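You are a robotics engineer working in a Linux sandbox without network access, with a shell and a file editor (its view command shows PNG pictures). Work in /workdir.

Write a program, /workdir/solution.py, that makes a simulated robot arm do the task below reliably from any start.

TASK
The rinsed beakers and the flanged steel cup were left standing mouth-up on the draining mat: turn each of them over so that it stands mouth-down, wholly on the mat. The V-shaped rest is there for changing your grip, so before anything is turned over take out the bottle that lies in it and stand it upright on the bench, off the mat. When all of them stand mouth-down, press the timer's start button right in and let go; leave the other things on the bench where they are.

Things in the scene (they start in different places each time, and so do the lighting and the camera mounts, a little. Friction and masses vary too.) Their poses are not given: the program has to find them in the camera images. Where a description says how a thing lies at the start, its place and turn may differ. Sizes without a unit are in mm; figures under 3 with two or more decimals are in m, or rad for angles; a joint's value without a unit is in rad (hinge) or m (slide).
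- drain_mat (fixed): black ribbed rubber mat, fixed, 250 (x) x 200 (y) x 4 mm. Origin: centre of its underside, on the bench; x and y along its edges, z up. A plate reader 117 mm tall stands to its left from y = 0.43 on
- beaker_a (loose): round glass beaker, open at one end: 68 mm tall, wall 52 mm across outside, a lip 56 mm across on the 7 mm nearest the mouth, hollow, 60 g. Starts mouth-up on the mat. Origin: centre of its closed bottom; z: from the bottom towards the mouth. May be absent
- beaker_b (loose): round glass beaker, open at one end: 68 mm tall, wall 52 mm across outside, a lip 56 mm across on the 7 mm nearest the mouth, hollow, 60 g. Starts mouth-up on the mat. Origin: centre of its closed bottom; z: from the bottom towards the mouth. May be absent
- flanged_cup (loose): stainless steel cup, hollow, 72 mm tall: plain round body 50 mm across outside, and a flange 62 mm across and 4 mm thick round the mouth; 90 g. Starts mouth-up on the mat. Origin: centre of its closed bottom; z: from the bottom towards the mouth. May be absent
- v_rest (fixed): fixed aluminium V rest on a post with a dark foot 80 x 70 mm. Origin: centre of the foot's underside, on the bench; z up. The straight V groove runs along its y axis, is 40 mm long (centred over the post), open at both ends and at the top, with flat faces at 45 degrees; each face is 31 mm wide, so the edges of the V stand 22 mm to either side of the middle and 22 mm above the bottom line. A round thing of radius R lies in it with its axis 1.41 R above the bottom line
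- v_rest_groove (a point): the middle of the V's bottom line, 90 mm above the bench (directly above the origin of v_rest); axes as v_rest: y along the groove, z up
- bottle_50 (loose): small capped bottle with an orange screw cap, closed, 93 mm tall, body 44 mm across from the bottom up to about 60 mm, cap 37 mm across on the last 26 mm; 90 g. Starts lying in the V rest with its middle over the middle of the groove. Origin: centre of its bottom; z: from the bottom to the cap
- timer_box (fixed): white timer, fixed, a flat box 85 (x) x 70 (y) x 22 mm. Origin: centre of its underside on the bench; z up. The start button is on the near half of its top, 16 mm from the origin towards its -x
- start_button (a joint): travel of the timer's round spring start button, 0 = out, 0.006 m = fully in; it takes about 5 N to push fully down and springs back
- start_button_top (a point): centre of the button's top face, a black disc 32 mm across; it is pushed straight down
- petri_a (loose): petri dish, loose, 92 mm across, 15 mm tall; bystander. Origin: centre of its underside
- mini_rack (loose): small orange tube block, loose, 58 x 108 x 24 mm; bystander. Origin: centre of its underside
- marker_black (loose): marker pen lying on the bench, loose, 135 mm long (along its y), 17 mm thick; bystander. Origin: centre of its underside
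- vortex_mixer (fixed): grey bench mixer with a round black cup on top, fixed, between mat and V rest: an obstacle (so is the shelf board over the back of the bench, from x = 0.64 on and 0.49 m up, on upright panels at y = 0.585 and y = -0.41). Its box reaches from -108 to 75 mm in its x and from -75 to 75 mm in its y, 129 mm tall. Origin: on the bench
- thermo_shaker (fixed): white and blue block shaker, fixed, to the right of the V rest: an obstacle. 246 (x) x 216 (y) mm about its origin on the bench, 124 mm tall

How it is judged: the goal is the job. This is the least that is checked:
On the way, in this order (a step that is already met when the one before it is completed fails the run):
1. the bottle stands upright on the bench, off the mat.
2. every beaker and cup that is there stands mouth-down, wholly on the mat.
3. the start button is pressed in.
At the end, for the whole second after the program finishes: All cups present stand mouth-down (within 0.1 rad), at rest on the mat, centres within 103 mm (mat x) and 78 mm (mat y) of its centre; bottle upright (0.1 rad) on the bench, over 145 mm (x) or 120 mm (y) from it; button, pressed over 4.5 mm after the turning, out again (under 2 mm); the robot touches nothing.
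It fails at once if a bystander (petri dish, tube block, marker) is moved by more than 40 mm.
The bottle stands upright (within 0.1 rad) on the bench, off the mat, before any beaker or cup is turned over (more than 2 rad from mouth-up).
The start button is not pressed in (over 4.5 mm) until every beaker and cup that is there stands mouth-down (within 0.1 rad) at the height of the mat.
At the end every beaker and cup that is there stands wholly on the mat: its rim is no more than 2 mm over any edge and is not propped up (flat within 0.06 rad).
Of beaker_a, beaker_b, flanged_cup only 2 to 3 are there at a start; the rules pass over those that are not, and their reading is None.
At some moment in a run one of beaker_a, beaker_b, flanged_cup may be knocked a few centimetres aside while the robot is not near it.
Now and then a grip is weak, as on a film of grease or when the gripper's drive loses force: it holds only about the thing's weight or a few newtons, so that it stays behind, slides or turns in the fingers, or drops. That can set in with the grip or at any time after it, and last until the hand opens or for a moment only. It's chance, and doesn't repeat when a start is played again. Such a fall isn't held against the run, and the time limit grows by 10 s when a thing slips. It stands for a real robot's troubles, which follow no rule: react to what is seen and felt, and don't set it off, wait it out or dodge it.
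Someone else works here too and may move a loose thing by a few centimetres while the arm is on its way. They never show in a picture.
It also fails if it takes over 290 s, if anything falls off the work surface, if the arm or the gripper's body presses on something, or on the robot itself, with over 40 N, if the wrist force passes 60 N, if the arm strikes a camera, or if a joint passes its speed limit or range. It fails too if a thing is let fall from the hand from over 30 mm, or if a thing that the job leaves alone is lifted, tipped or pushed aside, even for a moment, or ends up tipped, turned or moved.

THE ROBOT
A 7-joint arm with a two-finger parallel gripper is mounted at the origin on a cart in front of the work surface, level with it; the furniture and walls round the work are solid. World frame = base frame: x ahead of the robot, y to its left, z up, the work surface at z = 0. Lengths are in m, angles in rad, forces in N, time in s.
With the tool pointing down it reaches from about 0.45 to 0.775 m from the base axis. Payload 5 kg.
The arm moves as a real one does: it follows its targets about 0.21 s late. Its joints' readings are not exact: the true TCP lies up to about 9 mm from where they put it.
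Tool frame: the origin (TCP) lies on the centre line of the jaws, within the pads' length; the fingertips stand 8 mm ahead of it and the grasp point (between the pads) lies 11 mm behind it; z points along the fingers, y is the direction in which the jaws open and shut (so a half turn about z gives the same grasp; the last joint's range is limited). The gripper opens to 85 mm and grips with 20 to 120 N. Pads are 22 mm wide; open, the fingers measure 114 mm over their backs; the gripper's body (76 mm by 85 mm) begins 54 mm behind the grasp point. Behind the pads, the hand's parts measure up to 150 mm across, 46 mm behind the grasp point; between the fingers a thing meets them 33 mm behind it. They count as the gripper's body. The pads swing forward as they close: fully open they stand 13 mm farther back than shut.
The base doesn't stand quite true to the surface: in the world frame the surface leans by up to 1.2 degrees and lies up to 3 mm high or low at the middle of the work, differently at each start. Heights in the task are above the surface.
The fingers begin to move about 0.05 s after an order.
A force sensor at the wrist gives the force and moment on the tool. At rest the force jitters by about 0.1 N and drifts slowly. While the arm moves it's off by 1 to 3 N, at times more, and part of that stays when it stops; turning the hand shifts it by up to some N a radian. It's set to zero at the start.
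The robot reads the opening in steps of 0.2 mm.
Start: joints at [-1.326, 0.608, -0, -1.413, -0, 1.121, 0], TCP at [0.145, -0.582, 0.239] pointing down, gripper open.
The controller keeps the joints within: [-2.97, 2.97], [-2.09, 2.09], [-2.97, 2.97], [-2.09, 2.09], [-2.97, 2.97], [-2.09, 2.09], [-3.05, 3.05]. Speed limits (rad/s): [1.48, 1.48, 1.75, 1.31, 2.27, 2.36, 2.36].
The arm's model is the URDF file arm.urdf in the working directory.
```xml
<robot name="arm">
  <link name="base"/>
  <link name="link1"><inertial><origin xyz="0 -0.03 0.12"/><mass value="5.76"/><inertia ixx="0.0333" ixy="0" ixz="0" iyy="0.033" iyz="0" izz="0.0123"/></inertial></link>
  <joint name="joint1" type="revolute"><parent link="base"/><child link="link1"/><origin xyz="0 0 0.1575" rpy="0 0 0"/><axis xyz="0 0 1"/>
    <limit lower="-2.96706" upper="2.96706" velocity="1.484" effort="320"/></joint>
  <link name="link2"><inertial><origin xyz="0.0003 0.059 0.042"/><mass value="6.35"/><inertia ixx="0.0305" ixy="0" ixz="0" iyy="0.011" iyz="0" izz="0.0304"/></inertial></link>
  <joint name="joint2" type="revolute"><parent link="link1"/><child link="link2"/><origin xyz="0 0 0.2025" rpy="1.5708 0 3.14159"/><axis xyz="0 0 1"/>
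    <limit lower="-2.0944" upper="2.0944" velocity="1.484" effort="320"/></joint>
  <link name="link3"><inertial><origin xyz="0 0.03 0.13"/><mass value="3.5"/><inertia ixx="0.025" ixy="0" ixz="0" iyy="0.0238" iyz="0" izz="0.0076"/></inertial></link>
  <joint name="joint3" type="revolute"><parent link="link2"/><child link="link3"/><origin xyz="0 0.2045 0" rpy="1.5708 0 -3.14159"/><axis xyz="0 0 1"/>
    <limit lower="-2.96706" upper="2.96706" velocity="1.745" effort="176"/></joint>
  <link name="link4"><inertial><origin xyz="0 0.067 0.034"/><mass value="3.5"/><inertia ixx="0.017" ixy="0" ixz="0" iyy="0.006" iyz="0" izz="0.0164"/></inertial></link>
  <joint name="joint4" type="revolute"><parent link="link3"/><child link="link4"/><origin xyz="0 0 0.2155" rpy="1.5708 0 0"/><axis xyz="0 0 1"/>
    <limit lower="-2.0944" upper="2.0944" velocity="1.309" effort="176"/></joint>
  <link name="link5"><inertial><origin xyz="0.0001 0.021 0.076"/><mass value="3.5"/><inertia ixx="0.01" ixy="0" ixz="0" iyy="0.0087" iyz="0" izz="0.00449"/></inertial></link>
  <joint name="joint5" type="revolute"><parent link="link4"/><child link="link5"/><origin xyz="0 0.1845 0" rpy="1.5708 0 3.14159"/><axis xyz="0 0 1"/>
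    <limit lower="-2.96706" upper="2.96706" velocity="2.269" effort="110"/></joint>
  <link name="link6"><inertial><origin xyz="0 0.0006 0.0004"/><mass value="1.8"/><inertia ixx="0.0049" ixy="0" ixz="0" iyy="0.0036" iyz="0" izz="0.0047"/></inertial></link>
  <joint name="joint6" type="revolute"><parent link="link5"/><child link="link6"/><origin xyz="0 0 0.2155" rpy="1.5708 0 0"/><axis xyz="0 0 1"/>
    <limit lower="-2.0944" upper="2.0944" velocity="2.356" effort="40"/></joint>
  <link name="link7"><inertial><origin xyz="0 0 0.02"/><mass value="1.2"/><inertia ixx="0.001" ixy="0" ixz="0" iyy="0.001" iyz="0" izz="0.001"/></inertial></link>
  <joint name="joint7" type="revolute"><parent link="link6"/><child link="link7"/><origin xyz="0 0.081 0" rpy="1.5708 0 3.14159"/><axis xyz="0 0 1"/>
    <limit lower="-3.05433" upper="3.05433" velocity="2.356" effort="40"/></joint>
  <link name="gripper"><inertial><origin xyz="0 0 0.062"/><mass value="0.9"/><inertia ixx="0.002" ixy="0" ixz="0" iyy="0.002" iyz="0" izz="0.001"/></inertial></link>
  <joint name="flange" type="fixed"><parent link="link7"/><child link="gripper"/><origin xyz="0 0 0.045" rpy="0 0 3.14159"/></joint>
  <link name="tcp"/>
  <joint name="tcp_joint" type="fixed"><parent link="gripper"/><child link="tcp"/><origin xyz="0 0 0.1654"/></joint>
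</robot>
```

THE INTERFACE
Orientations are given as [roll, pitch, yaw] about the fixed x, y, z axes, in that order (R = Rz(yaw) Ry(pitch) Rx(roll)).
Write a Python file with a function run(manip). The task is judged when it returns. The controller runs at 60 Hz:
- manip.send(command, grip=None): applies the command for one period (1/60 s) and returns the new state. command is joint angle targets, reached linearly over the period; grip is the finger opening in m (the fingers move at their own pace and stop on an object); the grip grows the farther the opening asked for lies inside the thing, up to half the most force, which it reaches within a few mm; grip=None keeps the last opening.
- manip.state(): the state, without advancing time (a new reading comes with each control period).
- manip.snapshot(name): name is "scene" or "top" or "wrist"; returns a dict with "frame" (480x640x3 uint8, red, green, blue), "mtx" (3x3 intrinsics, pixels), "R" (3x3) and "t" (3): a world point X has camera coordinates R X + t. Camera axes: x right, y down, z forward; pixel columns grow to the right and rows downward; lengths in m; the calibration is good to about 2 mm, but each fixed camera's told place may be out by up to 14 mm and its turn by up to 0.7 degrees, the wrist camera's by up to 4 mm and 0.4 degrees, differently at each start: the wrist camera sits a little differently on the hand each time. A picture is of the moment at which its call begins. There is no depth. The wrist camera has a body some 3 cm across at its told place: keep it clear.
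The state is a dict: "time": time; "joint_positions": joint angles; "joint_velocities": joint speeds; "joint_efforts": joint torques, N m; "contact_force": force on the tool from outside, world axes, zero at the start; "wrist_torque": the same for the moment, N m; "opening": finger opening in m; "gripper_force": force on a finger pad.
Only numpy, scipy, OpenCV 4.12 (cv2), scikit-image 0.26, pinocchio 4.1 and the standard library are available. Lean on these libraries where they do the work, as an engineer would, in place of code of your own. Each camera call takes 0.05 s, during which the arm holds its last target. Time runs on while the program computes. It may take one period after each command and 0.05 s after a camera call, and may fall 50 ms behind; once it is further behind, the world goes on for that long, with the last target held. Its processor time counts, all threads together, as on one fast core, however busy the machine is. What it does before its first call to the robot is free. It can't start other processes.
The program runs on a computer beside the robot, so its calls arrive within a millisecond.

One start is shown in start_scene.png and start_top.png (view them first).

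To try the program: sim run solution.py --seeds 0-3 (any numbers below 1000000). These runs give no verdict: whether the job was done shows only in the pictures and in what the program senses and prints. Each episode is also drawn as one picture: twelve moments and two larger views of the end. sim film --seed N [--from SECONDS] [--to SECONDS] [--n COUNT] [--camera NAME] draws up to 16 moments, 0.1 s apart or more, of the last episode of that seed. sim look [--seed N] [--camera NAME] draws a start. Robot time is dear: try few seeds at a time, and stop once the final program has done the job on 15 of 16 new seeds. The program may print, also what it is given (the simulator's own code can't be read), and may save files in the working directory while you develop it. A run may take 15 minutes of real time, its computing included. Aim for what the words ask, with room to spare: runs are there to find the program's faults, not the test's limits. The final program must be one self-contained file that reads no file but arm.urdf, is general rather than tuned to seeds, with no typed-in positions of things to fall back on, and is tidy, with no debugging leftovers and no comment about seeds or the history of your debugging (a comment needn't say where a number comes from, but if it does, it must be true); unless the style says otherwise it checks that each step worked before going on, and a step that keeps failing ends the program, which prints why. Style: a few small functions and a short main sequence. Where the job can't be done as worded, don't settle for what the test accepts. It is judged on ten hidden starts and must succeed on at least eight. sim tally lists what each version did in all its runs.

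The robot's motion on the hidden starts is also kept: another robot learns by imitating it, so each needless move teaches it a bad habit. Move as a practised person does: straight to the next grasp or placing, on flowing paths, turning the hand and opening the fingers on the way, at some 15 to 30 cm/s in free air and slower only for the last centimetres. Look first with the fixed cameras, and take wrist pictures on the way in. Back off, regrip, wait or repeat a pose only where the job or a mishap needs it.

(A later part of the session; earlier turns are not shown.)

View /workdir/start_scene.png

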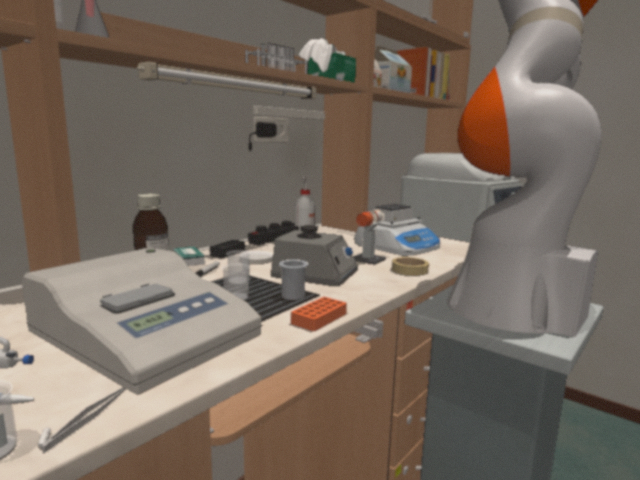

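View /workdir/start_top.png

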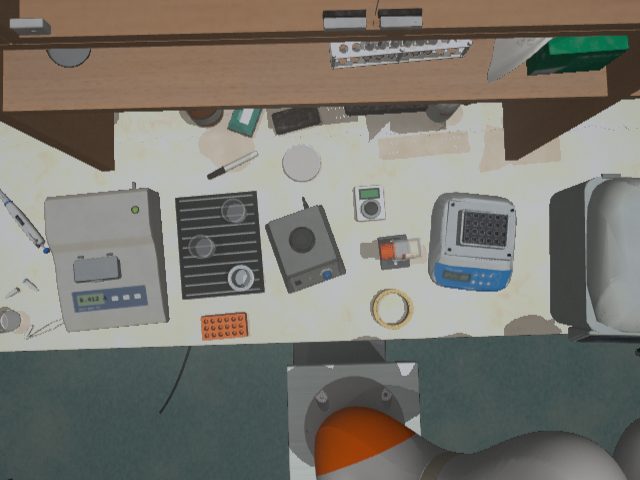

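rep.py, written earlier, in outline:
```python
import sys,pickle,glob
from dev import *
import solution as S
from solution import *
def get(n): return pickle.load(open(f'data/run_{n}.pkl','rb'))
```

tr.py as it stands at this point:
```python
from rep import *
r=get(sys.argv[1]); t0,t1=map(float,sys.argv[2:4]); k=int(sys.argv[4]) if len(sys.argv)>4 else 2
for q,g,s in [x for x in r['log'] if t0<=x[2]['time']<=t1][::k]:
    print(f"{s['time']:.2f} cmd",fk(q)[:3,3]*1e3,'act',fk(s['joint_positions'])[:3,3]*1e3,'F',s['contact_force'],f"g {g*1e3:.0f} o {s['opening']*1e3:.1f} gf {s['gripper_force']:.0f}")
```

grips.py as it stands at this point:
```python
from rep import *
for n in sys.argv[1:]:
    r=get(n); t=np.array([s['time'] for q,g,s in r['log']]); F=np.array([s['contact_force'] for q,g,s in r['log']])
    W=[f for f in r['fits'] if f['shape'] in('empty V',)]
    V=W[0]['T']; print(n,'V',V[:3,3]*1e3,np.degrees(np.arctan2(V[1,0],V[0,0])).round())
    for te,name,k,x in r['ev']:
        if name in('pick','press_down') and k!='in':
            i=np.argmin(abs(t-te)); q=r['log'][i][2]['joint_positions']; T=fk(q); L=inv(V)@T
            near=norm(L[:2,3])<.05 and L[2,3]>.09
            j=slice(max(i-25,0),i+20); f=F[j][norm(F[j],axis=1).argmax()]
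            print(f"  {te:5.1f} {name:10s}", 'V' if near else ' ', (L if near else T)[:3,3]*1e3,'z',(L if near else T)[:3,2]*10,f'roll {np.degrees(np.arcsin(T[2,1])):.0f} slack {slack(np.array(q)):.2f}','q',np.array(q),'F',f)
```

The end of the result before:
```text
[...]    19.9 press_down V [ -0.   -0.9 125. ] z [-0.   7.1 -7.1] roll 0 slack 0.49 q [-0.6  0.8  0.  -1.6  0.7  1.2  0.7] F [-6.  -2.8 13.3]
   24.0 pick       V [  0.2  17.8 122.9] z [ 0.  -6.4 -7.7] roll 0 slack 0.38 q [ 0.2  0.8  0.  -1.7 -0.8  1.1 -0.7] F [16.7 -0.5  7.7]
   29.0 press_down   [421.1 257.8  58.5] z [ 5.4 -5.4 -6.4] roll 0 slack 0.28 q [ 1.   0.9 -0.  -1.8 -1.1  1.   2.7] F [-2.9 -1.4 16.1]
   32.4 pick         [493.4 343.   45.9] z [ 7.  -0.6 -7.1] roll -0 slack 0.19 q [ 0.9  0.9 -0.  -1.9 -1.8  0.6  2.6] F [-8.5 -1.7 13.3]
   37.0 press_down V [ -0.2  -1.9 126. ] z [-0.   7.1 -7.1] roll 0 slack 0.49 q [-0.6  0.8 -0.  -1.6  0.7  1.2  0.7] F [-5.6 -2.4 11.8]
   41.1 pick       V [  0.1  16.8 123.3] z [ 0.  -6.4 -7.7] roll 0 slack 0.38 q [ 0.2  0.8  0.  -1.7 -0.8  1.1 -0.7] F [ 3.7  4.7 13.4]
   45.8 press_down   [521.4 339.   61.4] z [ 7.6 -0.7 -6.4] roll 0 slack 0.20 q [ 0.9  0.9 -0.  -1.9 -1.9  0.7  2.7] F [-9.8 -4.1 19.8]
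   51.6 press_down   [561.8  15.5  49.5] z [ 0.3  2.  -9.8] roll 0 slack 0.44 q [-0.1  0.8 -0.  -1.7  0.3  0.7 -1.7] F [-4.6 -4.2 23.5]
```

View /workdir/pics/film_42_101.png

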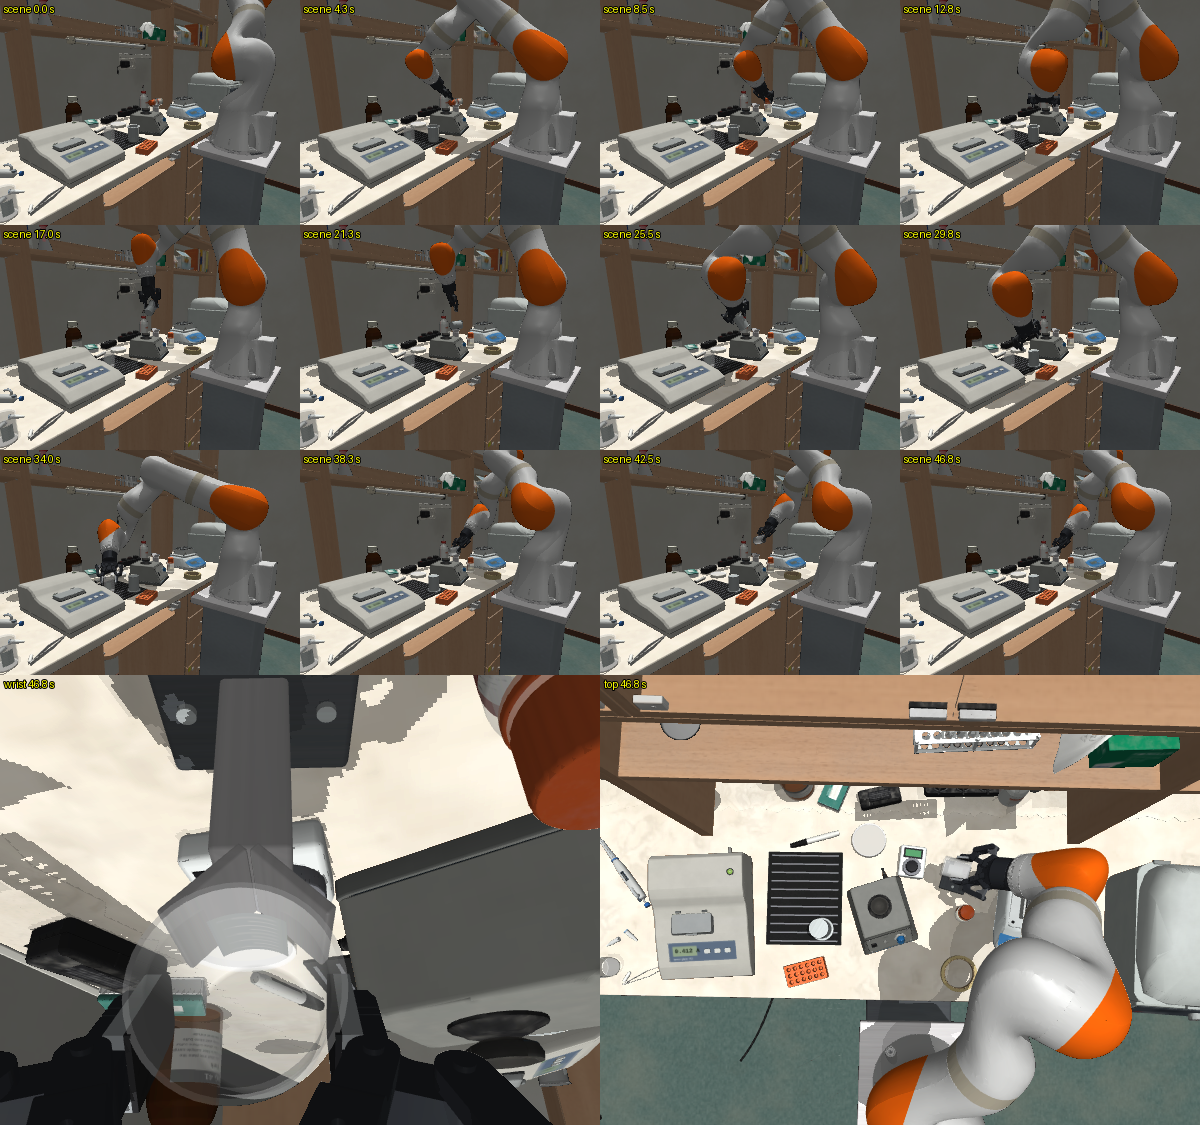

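```bash
cd /workdir && cat > cal7.py <<'EOF'
from rep import *
ims=[]
for n,k in(('7744',0),('7744',1),('0338',0),('1813',1),('4012',0),('6607',0)):
    r=get(n); f=[f for f in r['fits'] if f['shape']=='empty V'][k]; v=view(r,f)
    c=v.pixels(f['T'][:3,3]+.1*Z).astype(int); x0=int(np.clip(c[0]-107,0,640-213)); y0=int(np.clip(c[1]-90,0,480-160))
    im=cv2.resize(v.frame[y0:y0+160,x0:x0+213,::-1],None,fx=3,fy=3,interpolation=cv2.INTER_CUBIC)
    draw(v,WINGS,f['T'],im,(0,0,255),3,(x0,y0)); 
    if (n,k)==('7744',1): draw(v,WINGS,f['guesses'][0],im,(0,255,0),3,(x0,y0))
    ims.append(im)
sheet(ims,3,'o.png')
EOF
python cal7.py; python rep.py 4012 | cut -c1-140; python cal7.py
```

View /workdir/o.png

View /workdir/pics/film_42_104.png

```text
  3.48    #2 wrist V rest 0.66 d [ 16.7 -11.5   0.5] rot [0.  0.  3.1] at [451.8 -93.9   0.5]
  3.48    #2 wrist bottle 0.72 d [0.7 0.9 1.2] rot [ 0.  0. -0.] at [452.5 -93.  122.8]
  5.26 pick out 
  8.09 check_grip out 0.00362774610633684
  8.09    #3 wrist bottle 0.58 d [ 4.3 -3.2 -1.4] rot [-3.7 -4.3 -0. ] at [ 658.3 -228.   125.7]
 10.49 press_down out True
 10.79 put_down out 
 10.79    #4 wrist bottle 0.65 d [ 9.  -5.2 -3.9] rot [ 0. -0.  0.] at [ 705.7 -266.7   43.1]
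 13.72    #6 top steel cup 0.66 d [ 0. -0.  0.] rot [0. 0. 0.] at [386.6 267.6  40.5]
 13.72    #6 top beaker 0.45 d [34.4  6.2  0. ] rot [0. 0. 0.] at [515.9 363.2  40.5]
 13.72    #6 top beaker 0.63 d [-0.2 -0.6  0. ] rot [0. 0. 0.] at [550.9 261.7  40.5]
 13.72    #5 wrist beaker 0.66 d [4.3 5.6 1.1] rot [0. 0. 0.] at [555.2 267.3  41.6]
 13.72    #5 wrist steel cup 0.48 d [ 7.7  5.4 -4.3] rot [0. 0. 0.] at [558.6 267.1  36.3]
 15.56 pick out 
 18.39 check_grip out 0.0006562566184004384
 18.39    #7 wrist beaker 0.64 d [ 0.2 -0.3  0.5] rot [ 1.3  0.2 -0. ] at [ 459.3 -135.4  213.7]
 18.39    #7 wrist empty V 0.83 d [-1.7 -2.8 -0.6] rot [ 0.  0. -0.] at [450.1 -96.7  -0. ]
 20.01 press_down out True
 20.31 put_down out 
 20.31    #8 wrist beaker 0.65 d [ 0.1 -0.5 -1. ] rot [ 0. -0. -0.] at [450.2 -97.1 125.8]
 20.31    #9 top steel cup 0.70 d [-0.  0.  0.] rot [0. 0. 0.] at [390.9 273.1  41.6]
 20.31    #9 top beaker 0.67 d [-0.9 -0.4  0. ] rot [0. 0. 0.] at [485.  362.2  41.6]
 22.38    #10 wrist beaker 0.58 d [ 2.  -0.4 -0.4] rot [ 0.  0. -0.] at [452.1 -97.1 126.4]
 24.11 pick out 
 26.93 check_grip out 0.00035593541876614366
 26.93    #11 wrist beaker 0.52 d [ 0.1  0.7 -0.3] rot [ 0.  0. -0.] at [507.3 289.9 121.8]
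 26.93    #11 wrist beaker 0.49 d [-1.   0.8  4.4] rot [ 0.4  0.6 -0. ] at [506.3 290.  126.6]
 28.62 press_down out True
 28.93 put_down out 
 28.93    #12 wrist beaker 0.58 d [-0.1  0.4  0.4] rot [ 0. -0.  0.] at [552.7 263.4  40. ]
 30.48    #14 top steel cup 0.69 d [-0.1  0.   0. ] rot [0. 0. 0.] at [390.8 273.2  41.6]
 30.48    #14 top beaker 0.67 d [-0.1 -0.   0. ] rot [0. 0. 0.] at [484.9 362.2  41.6]
 30.48    #14 top beaker 0.59 d [ 29.1 -18.1   0. ] rot [0. 0. 0.] at [581.8 244.9  39.6]
 30.48    #13 wrist beaker 0.47 d [-4.9  2.1 -1.5] rot [0. 0. 0.] at [385.9 275.2  40.1]
 30.48    #13 wrist steel cup 0.73 d [-2.8  2.1  1.5] rot [0. 0. 0.] at [388.  275.2  43.2]
 32.21 pick out 
 35.11 check_grip out 0.0001213474653226834
 35.11    #15 wrist steel cup 0.62 d [ 0.6 -0.5  0.4] rot [ 0.2  0.  -0. ] at [ 454.2 -128.3  226. ]
 35.11    #15 wrist empty V 0.80 d [ 0.2  1.3 -0.6] rot [ 0.  0. -0.] at [450.3 -95.4  -0.7]
 36.42 press_down out True
 36.69 put_down out 
 36.69    #16 wrist steel cup 0.58 d [-0.4 -1.1  1.9] rot [ 0. -0. -0.] at [449.9 -96.5 134.3]
 36.69    #17 top beaker 0.67 d [-0.  0.  0.] rot [0. 0. 0.] at [482.  364.2  43.2]
 36.69    #17 top beaker 0.68 d [3.2 5.9 0. ] rot [0. 0. 0.] at [582.2 252.8  41.2]
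 38.75    #18 wrist steel cup 0.77 d [ 0.9 -0.8  2.2] rot [ 0.  0. -0.] at [451.2 -96.1 134.6]
 40.40 pick out 
 43.27 check_grip out 0.002158103744555151
 43.27    #19 wrist steel cup 0.66 d [ 2.2 -1.8 -2.1] rot [-0. -0.  0.] at [354.3 302.6 123.1]
 44.87 press_down out True
 45.15 put_down out 
 45.15    #20 wrist steel cup 0.63 d [ 3.3 -2.9 -0.9] rot [ 0. -0.  0.] at [393.3 268.8  42.3]
 49.03    #22 top steel cup 0.76 d [ 2.4 -1.6  0. ] rot [0. 0. 0.] at [392.5 270.1  43.2]
 49.03    #22 top beaker 0.68 d [0.9 0.8 0. ] rot [0. 0. 0.] at [483.  365.   43.2]
 49.03    #22 top beaker 0.45 d [-9.1  0.7  0. ] rot [0. 0. 0.] at [573.1 253.6  41.2]
 49.03    #21 wrist beaker 0.65 d [ 4.  -6.9 -2.1] rot [0. 0. 0.] at [486.9 358.2  41.1]
 49.03    #21 wrist steel cup 0.49 d [  1.8  -2.6 -11.9] rot [0. 0. 0.] at [484.7 362.5  31.3]
 50.86 pick out 
 53.77 check_grip out 0.0012136360427121478
 53.77    #23 wrist beaker 0.64 d [ 0.4  0.2 -1.1] rot [-0.3 -0.1 -0. ] at [ 459.3 -133.5  208.1]
 53.77    #23 wrist empty V 0.81 d [-0.3 -1.2  0.4] rot [ 0.  0. -0.] at [450.  -96.6  -0.2]
 55.31 press_down out True
 55.61 put_down out 
 55.61    #24 wrist beaker 0.63 d [ 0.3 -0.2 -0.9] rot [-0.  0.  0.] at [450.3 -96.8 125.6]
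 55.61    #25 top steel cup 0.78 d [-0.1 -0.3  0. ] rot [0. 0. 0.] at [396.4 262.9  41.1]
 55.61    #25 top beaker 0.68 d [0.3 0.4 0. ] rot [0. 0. 0.] at [586.4 246.4  39.1]
 57.67    #26 wrist beaker 0.57 d [ 1.9 -1.3 -0.7] rot [ 0.  0. -0.] at [451.9 -97.9 125.8]
 59.40 pick out 
 62.32 check_grip out 0.00263910776511753
 62.32    #27 wrist beaker 0.52 d [-0.2  0.5 -2.2] rot [0.1 0.8 0. ] at [463.1 340.3 117.7]
 62.32    #27 wrist beaker 0.52 d [-1.6  0.2  1.3] rot [-0.2 -1.5 -0. ] at [461.6 339.9 121.2]
 64.15 press_down out True
 64.45 put_down out 
 64.45    #28 wrist beaker 0.54 d [-1.1  0.1  1.7] rot [ 0.  0. -0.] at [516.1 339.8  40.8]
 67.87 press_button MISHAP a cup is out of place
 67.87    #29 wrist timer 0.69 d [ 2.6 -2.6  1. ] rot [ 0.  0. -0.] at [588.6  -1.4   1.5]
 67.87    #30 top steel cup 0.78 d [ 0.1 -0.   0. ] rot [0. 0. 0.] at [396.5 262.8  41.1]
 67.87    #30 top beaker 0.66 d [ 2.5 -4.4  0. ] rot [0. 0. 0.] at [519.7 335.4  39.1]
 67.87    #30 top beaker 0.68 d [0.2 0.1 0. ] rot [0. 0. 0.] at [586.6 246.5  39.1]
 70.96    #32 top steel cup 0.78 d [-0.  0.  0.] rot [0. 0. 0.] at [396.4 262.8  41.1]
 70.96    #32 top beaker 0.46 d [-18.3   2.    0. ] rot [0. 0. 0.] at [501.4 337.4  39.1]
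 70.96    #32 top beaker 0.68 d [-0.4 -0.1  0. ] rot [0. 0. 0.] at [586.2 246.4  39.1]
 70.96    #31 wrist beaker 0.65 d [ 1.3  0.9 -8.7] rot [0. 0. 0.] at [587.6 247.3  30.4]
 72.85 pick out 
 75.02 check_grip out 0.0003338060035462738
 75.02    #33 wrist beaker 0.47 d [-0.8  1.7  2.9] rot [0.6 0.3 0. ] at [533.9 304.8 120.3]
 75.02    #33 wrist beaker 0.49 d [-1.9  3.9  8.8] rot [0.1 0.1 0. ] at [532.8 307.  126.3]
 75.58 enter MISHAP the hand ran into something
 75.58 put_down MISHAP the hand ran into something
 77.58 put_down out 
 77.58    #34 wrist beaker 0.37 d [ 0.6 -0.4  4.2] rot [-1.6 -0.7 -0. ] at [534.6 303.3 122.4]
 77.58    #34 wrist beaker 0.45 d [ 2.  -4.6  8.5] rot [-1.6 -0.7 -0. ] at [539.1 292.3 126.9]
 79.05 check_grip out 0.002398276514766108
 79.05    #35 wrist beaker 0.49 d [-0.2 -0.2 -2.4] rot [-0.1 -0.   0. ] at [542.2 276.1 128.8]
 79.05    #35 wrist beaker 0.47 d [-0.3  0.4 -2.6] rot [ 0.1  0.1 -0. ] at [542.1 276.7 128.5]
 80.54 press_down out True
 80.84 put_down MISHAP it did not stay where it was put
 80.84    #36 wrist beaker 0.35 d [ 3.5 -2.6  2.3] rot [ 0. -0.  0.] at [558.7 256.5  32.7]
 85.53    #37 top steel cup 0.78 d [ 0. -0.  0.] rot [0. 0. 0.] at [397.8 263.7  32.4]
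 85.53    #37 top beaker 0.66 d [-0.  0.  0.] rot [0. 0. 0.] at [521.1 336.3  30.4]
 85.53    #38 top beaker 0.65 d [ 11.4 -14.    0. ] rot [0.  0.  1.6] at [566.6 245.1  20.4]
 85.53    #38 top beaker 0.63 d [   3.9    8.1 -106.1] rot [0. 0. 2.] at [453.9 -88.4  20.4]
 89.95    #39 wrist beaker 0.54 d [-4.2  1.3  4.3] rot [0. 0. 3.] at [562.4 246.4  24.7]
 92.30    #40 wrist beaker 0.46 d [-2.5  7.4  1.1] rot [ 0.  -0.  -1.2] at [560.  253.7  25.8]
 94.05 pick out 
 96.43 check_grip out 0.0012076399846456622
 96.43    #41 wrist beaker 0.45 d [ 0.7 -0.8  4. ] rot [-2.4 -0.4 -0. ] at [ 459.6 -123.1  222.9]
 96.43    #41 wrist beaker 0.47 d [ 0.2 -0.7 -7.2] rot [0.2 0.  0. ] at [ 458.9 -122.1  210.9]
 96.43    #41 wrist empty V 0.83 d [ 0.2  1.  -0. ] rot [ 0.  0. -0.] at [450.2 -95.5  -0.2]
 98.78 press_down out True
 99.08 put_down MISHAP it did not stay where it was put
 99.08    #42 wrist beaker 0.41 d [ 2.4  0.4 -3.7] rot [ 0. -0.  0.] at [452.6 -95.1 122.8]
102.33    #43 top steel cup 0.78 d [-0.  0.  0.] rot [0. 0. 0.] at [397.8 263.7  32.4]
102.33    #43 top beaker 0.66 d [-0.3 -0.   0. ] rot [0. 0. 0.] at [520.8 336.3  30.4]
102.33    #44 top beaker 0.58 d [ 0.8 -5.3  0. ] rot [0.  0.  2.9] at [ 451.  -100.8   20.4]
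102.33    #44 top beaker 0.60 d [-4.8 -7.9  0. ] rot [ 0.  -0.  -5.1] at [451.2 -93.4  20.4]
105.62    #45 wrist beaker 0.57 d [ 5.7 -5.3  4.9] rot [ 0. -0. -5.] at [456.9 -98.6  25.3]
108.04 pick MISHAP the beaker is not where it should be
108.04    #46 wrist beaker 0.26 d [-10.4  14.   -0.9] rot [ 0.  -0.  -0.2] at [446.5 -84.6  24.4]
108.68 travel MISHAP the hand ran into something
108.68 search MISHAP the hand ran into something
peaks [(np.float64(15.44), [-8.0, 3.0, 16.0]), (np.float64(20.06), [-1.0, -5.0, 19.0]), (np.float64(23.99), [-5.0, 8.0, 13.0]), (np.float64(
```

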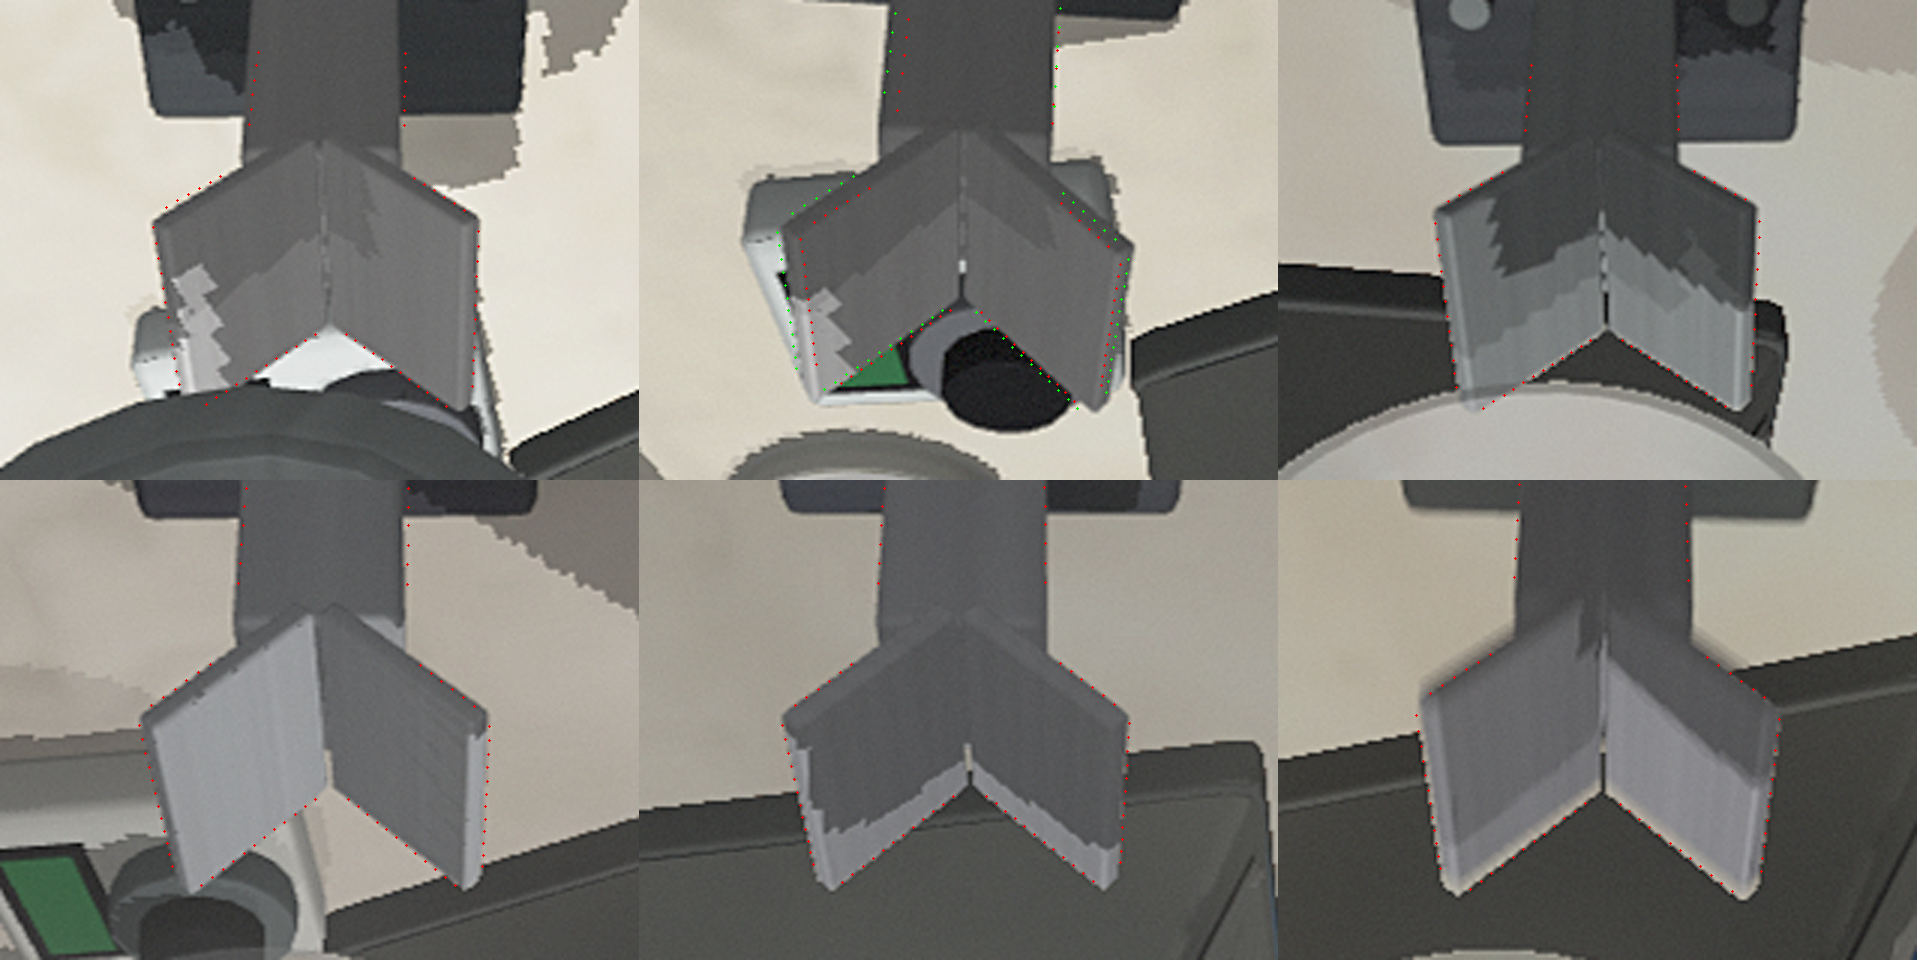

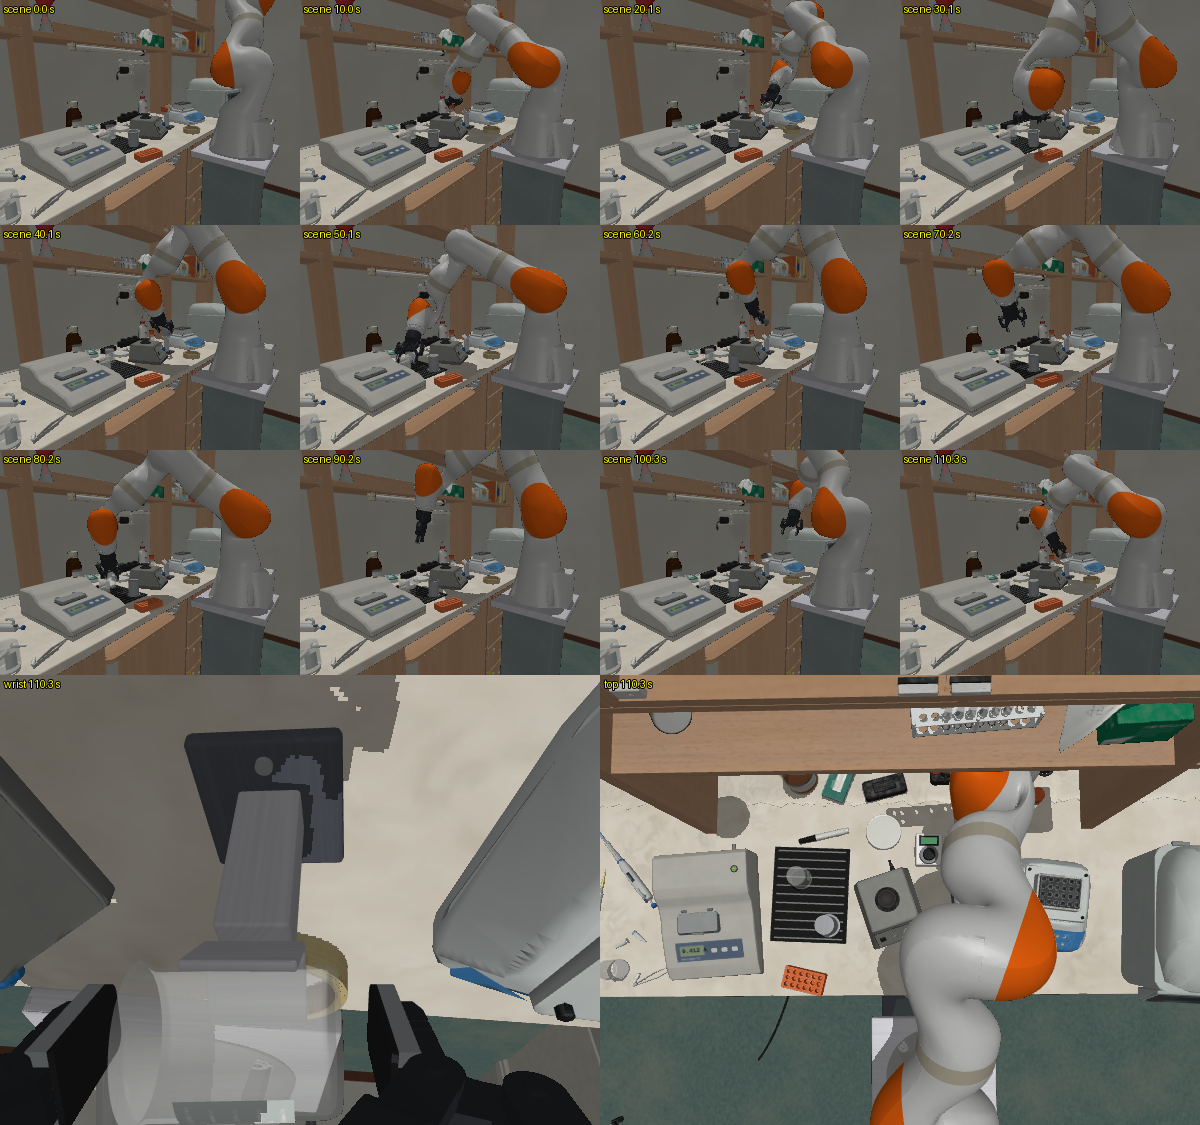

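```bash
cd /workdir && python rep.py 4012 70 110 >/dev/null; python tr.py 4012 75.2 76.2 2 | cut -c1-140; python grips.py 4012 | tail -8
```

View /workdir/o.png

```text
75.21 cmd [538.4 295.  119.9] act [537.6 296.6 124.1] F [ 0.   0.7 -1. ] g 34 o 49.0 gf 62
75.24 cmd [539.1 293.6 117.9] act [537.8 296.3 123.2] F [-0.3  1.  -0.6] g 34 o 49.0 gf 62
75.28 cmd [539.9 292.  115.4] act [537.9 296.1 122.5] F [-0.2  0.9 -0. ] g 34 o 49.0 gf 62
75.31 cmd [540.8 290.  112.4] act [538.1 295.7 121.7] F [-0.2  1.3  0.3] g 34 o 49.0 gf 62
75.34 cmd [541.9 287.7 108.9] act [538.3 295.2 120.6] F [-0.5  0.8  1. ] g 34 o 49.0 gf 62
75.38 cmd [543.  285.2 105.1] act [538.8 294.4 119.3] F [-0.7  1.1  0.9] g 34 o 49.0 gf 62
75.41 cmd [544.1 282.8 101.2] act [539.3 293.3 117.5] F [-0.5  2.7  3.4] g 34 o 49.0 gf 62
75.44 cmd [545.2 280.4  97.4] act [540.  291.9 115.8] F [-3.2 -1.8 24.3] g 34 o 49.0 gf 62
75.47 cmd [546.4 278.   93.5] act [540.9 289.9 113.8] F [-3.6 -6.3 26.9] g 34 o 49.0 gf 61
75.51 cmd [547.4 275.7  89.7] act [541.8 287.9 111.2] F [-2.1 -8.7 26.2] g 34 o 49.0 gf 60
75.54 cmd [548.5 273.3  85.8] act [542.8 285.8 108.3] F [-0.9 -9.7 25. ] g 34 o 48.8 gf 60
75.58 cmd [543.4 284.7 106.7] act [543.8 283.6 105. ] F [ -0.3 -10.   22. ] g 34 o 48.8 gf 60
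75.61 cmd [542.9 285.8 108.6] act [544.8 281.6 101.6] F [ 0.6 -9.1 16.1] g 34 o 48.8 gf 60
75.64 cmd [542.2 287.1 111. ] act [545.3 280.3  99.7] F [ 2.4 -7.6 11. ] g 34 o 48.8 gf 60
75.67 cmd [541.5 288.8 113.9] act [545.1 280.4 100. ] F [ 1.8 -5.9  8.4] g 34 o 48.8 gf 61
75.71 cmd [540.6 290.7 117.4] act [544.8 281.3 101.3] F [ 1.3 -0.4 -2.3] g 34 o 48.6 gf 62
75.74 cmd [539.6 292.9 121.4] act [544.2 282.7 103.1] F [ 0.4  0.2 -1.4] g 34 o 48.6 gf 62
75.78 cmd [538.4 295.4 125.9] act [543.5 284.3 105.5] F [-0.5 -0.3 -0.6] g 34 o 48.6 gf 62
75.81 cmd [537.1 298.2 130.9] act [542.8 285.8 108.4] F [-0.4  0.1 -1.4] g 34 o 48.6 gf 62
75.84 cmd [535.6 301.3 136.5] act [542.1 287.6 111.5] F [ 0.7 -0.1 -2.1] g 34 o 48.6 gf 62
75.88 cmd [534.1 304.7 142.6] act [541.2 289.5 115. ] F [ 0.4 -0.3 -2.3] g 34 o 48.6 gf 62
75.91 cmd [532.3 308.4 149.3] act [540.2 291.6 118.9] F [ 0.  -1.  -1.9] g 34 o 48.6 gf 62
75.94 cmd [530.5 312.4 156.5] act [539.2 294.  123.2] F [ 1.  -0.2 -0.9] g 34 o 48.6 gf 62
75.97 cmd [528.6 316.1 164.5] act [538.  296.6 128. ] F [ 1.  -0.1  0.2] g 34 o 48.6 gf 62
76.01 cmd [526.7 318.8 173.2] act [536.7 299.5 133.2] F [ 0.6 -0.2 -0. ] g 34 o 48.6 gf 62
76.04 cmd [524.9 320.6 182.2] act [535.3 302.7 138.9] F [ 0.6 -0.3 -0.6] g 34 o 48.6 gf 62
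76.08 cmd [523.3 321.9 191.3] act [533.8 305.8 145.2] F [ 0.3 -0.  -1.9] g 34 o 48.6 gf 62
76.11 cmd [521.7 322.7 200.4] act [532.3 308.9 152. ] F [ 0.3  0.2 -2. ] g 34 o 48.6 gf 62
76.14 cmd [520.2 323.1 209.6] act [530.6 311.7 159.3] F [-0.5  0.4 -1.1] g 34 o 48.6 gf 62
76.17 cmd [518.7 323.3 218.8] act [529.  314.2 167. ] F [-1.1 -0.1 -1.3] g 34 o 48.6 gf 62
   55.3 press_down V [ -0.1  -0.8 124.6] z [ 0.   7.1 -7.1] roll -0 slack 0.48 q [-0.6  0.8 -0.  -1.6  0.6  1.3  0.5] F [ 0.1 -5.7 20.3]
   59.4 pick       V [  1.8  17.4 122.2] z [ 0.  -6.4 -7.7] roll 0 slack 0.08 q [ 0.2  0.6  0.  -2.  -1.   0.9 -0.7] F [-3.8  8.9 13.8]
   64.2 press_down   [521.1 339.4  58.9] z [ 7.6 -0.7 -6.4] roll 0 slack 0.20 q [ 0.9  0.9 -0.  -1.9 -1.9  0.7  2.7] F [ 0.6  0.1 10.3]
   72.8 pick         [589.1 244.1  49. ] z [ 3.  -6.4 -7.1] roll -0 slack 0.73 q [ 0.7  1.1  0.  -1.2 -0.8  1.2  2.3] F [-2.8  3.2  7.4]
   80.5 press_down   [553.  262.3  48.5] z [ 2.  -2.8 -9.4] roll 0 slack 0.61 q [ 0.6  0.9 -0.  -1.5 -0.5  0.8  1.9] F [-0.8 -2.  13.3]
   94.0 pick         [560.8 252.4  23.3] z [-2.6  4.3 -8.7] roll -0 slack 0.81 q [ 0.2  1.1  0.  -1.3  0.6  1.1  0.9] F [-0.2 -3.   6.1]
   98.8 press_down V [  0.2  -0.3 116.3] z [-0.   5.  -8.7] roll 0 slack 0.35 q [-0.5  0.7  0.  -1.7  0.5  1.1  0.6] F [-3.3 -2.5 21.5]
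  108.0 pick         [514.  -87.4 103.9] z [-5.4 -1.4 -8.3] roll 2 slack 0.60 q [-0.1  1.  -0.  -1.2 -0.2  1.5 -0.2] F [ 0.3  2.2 -1.5]
```

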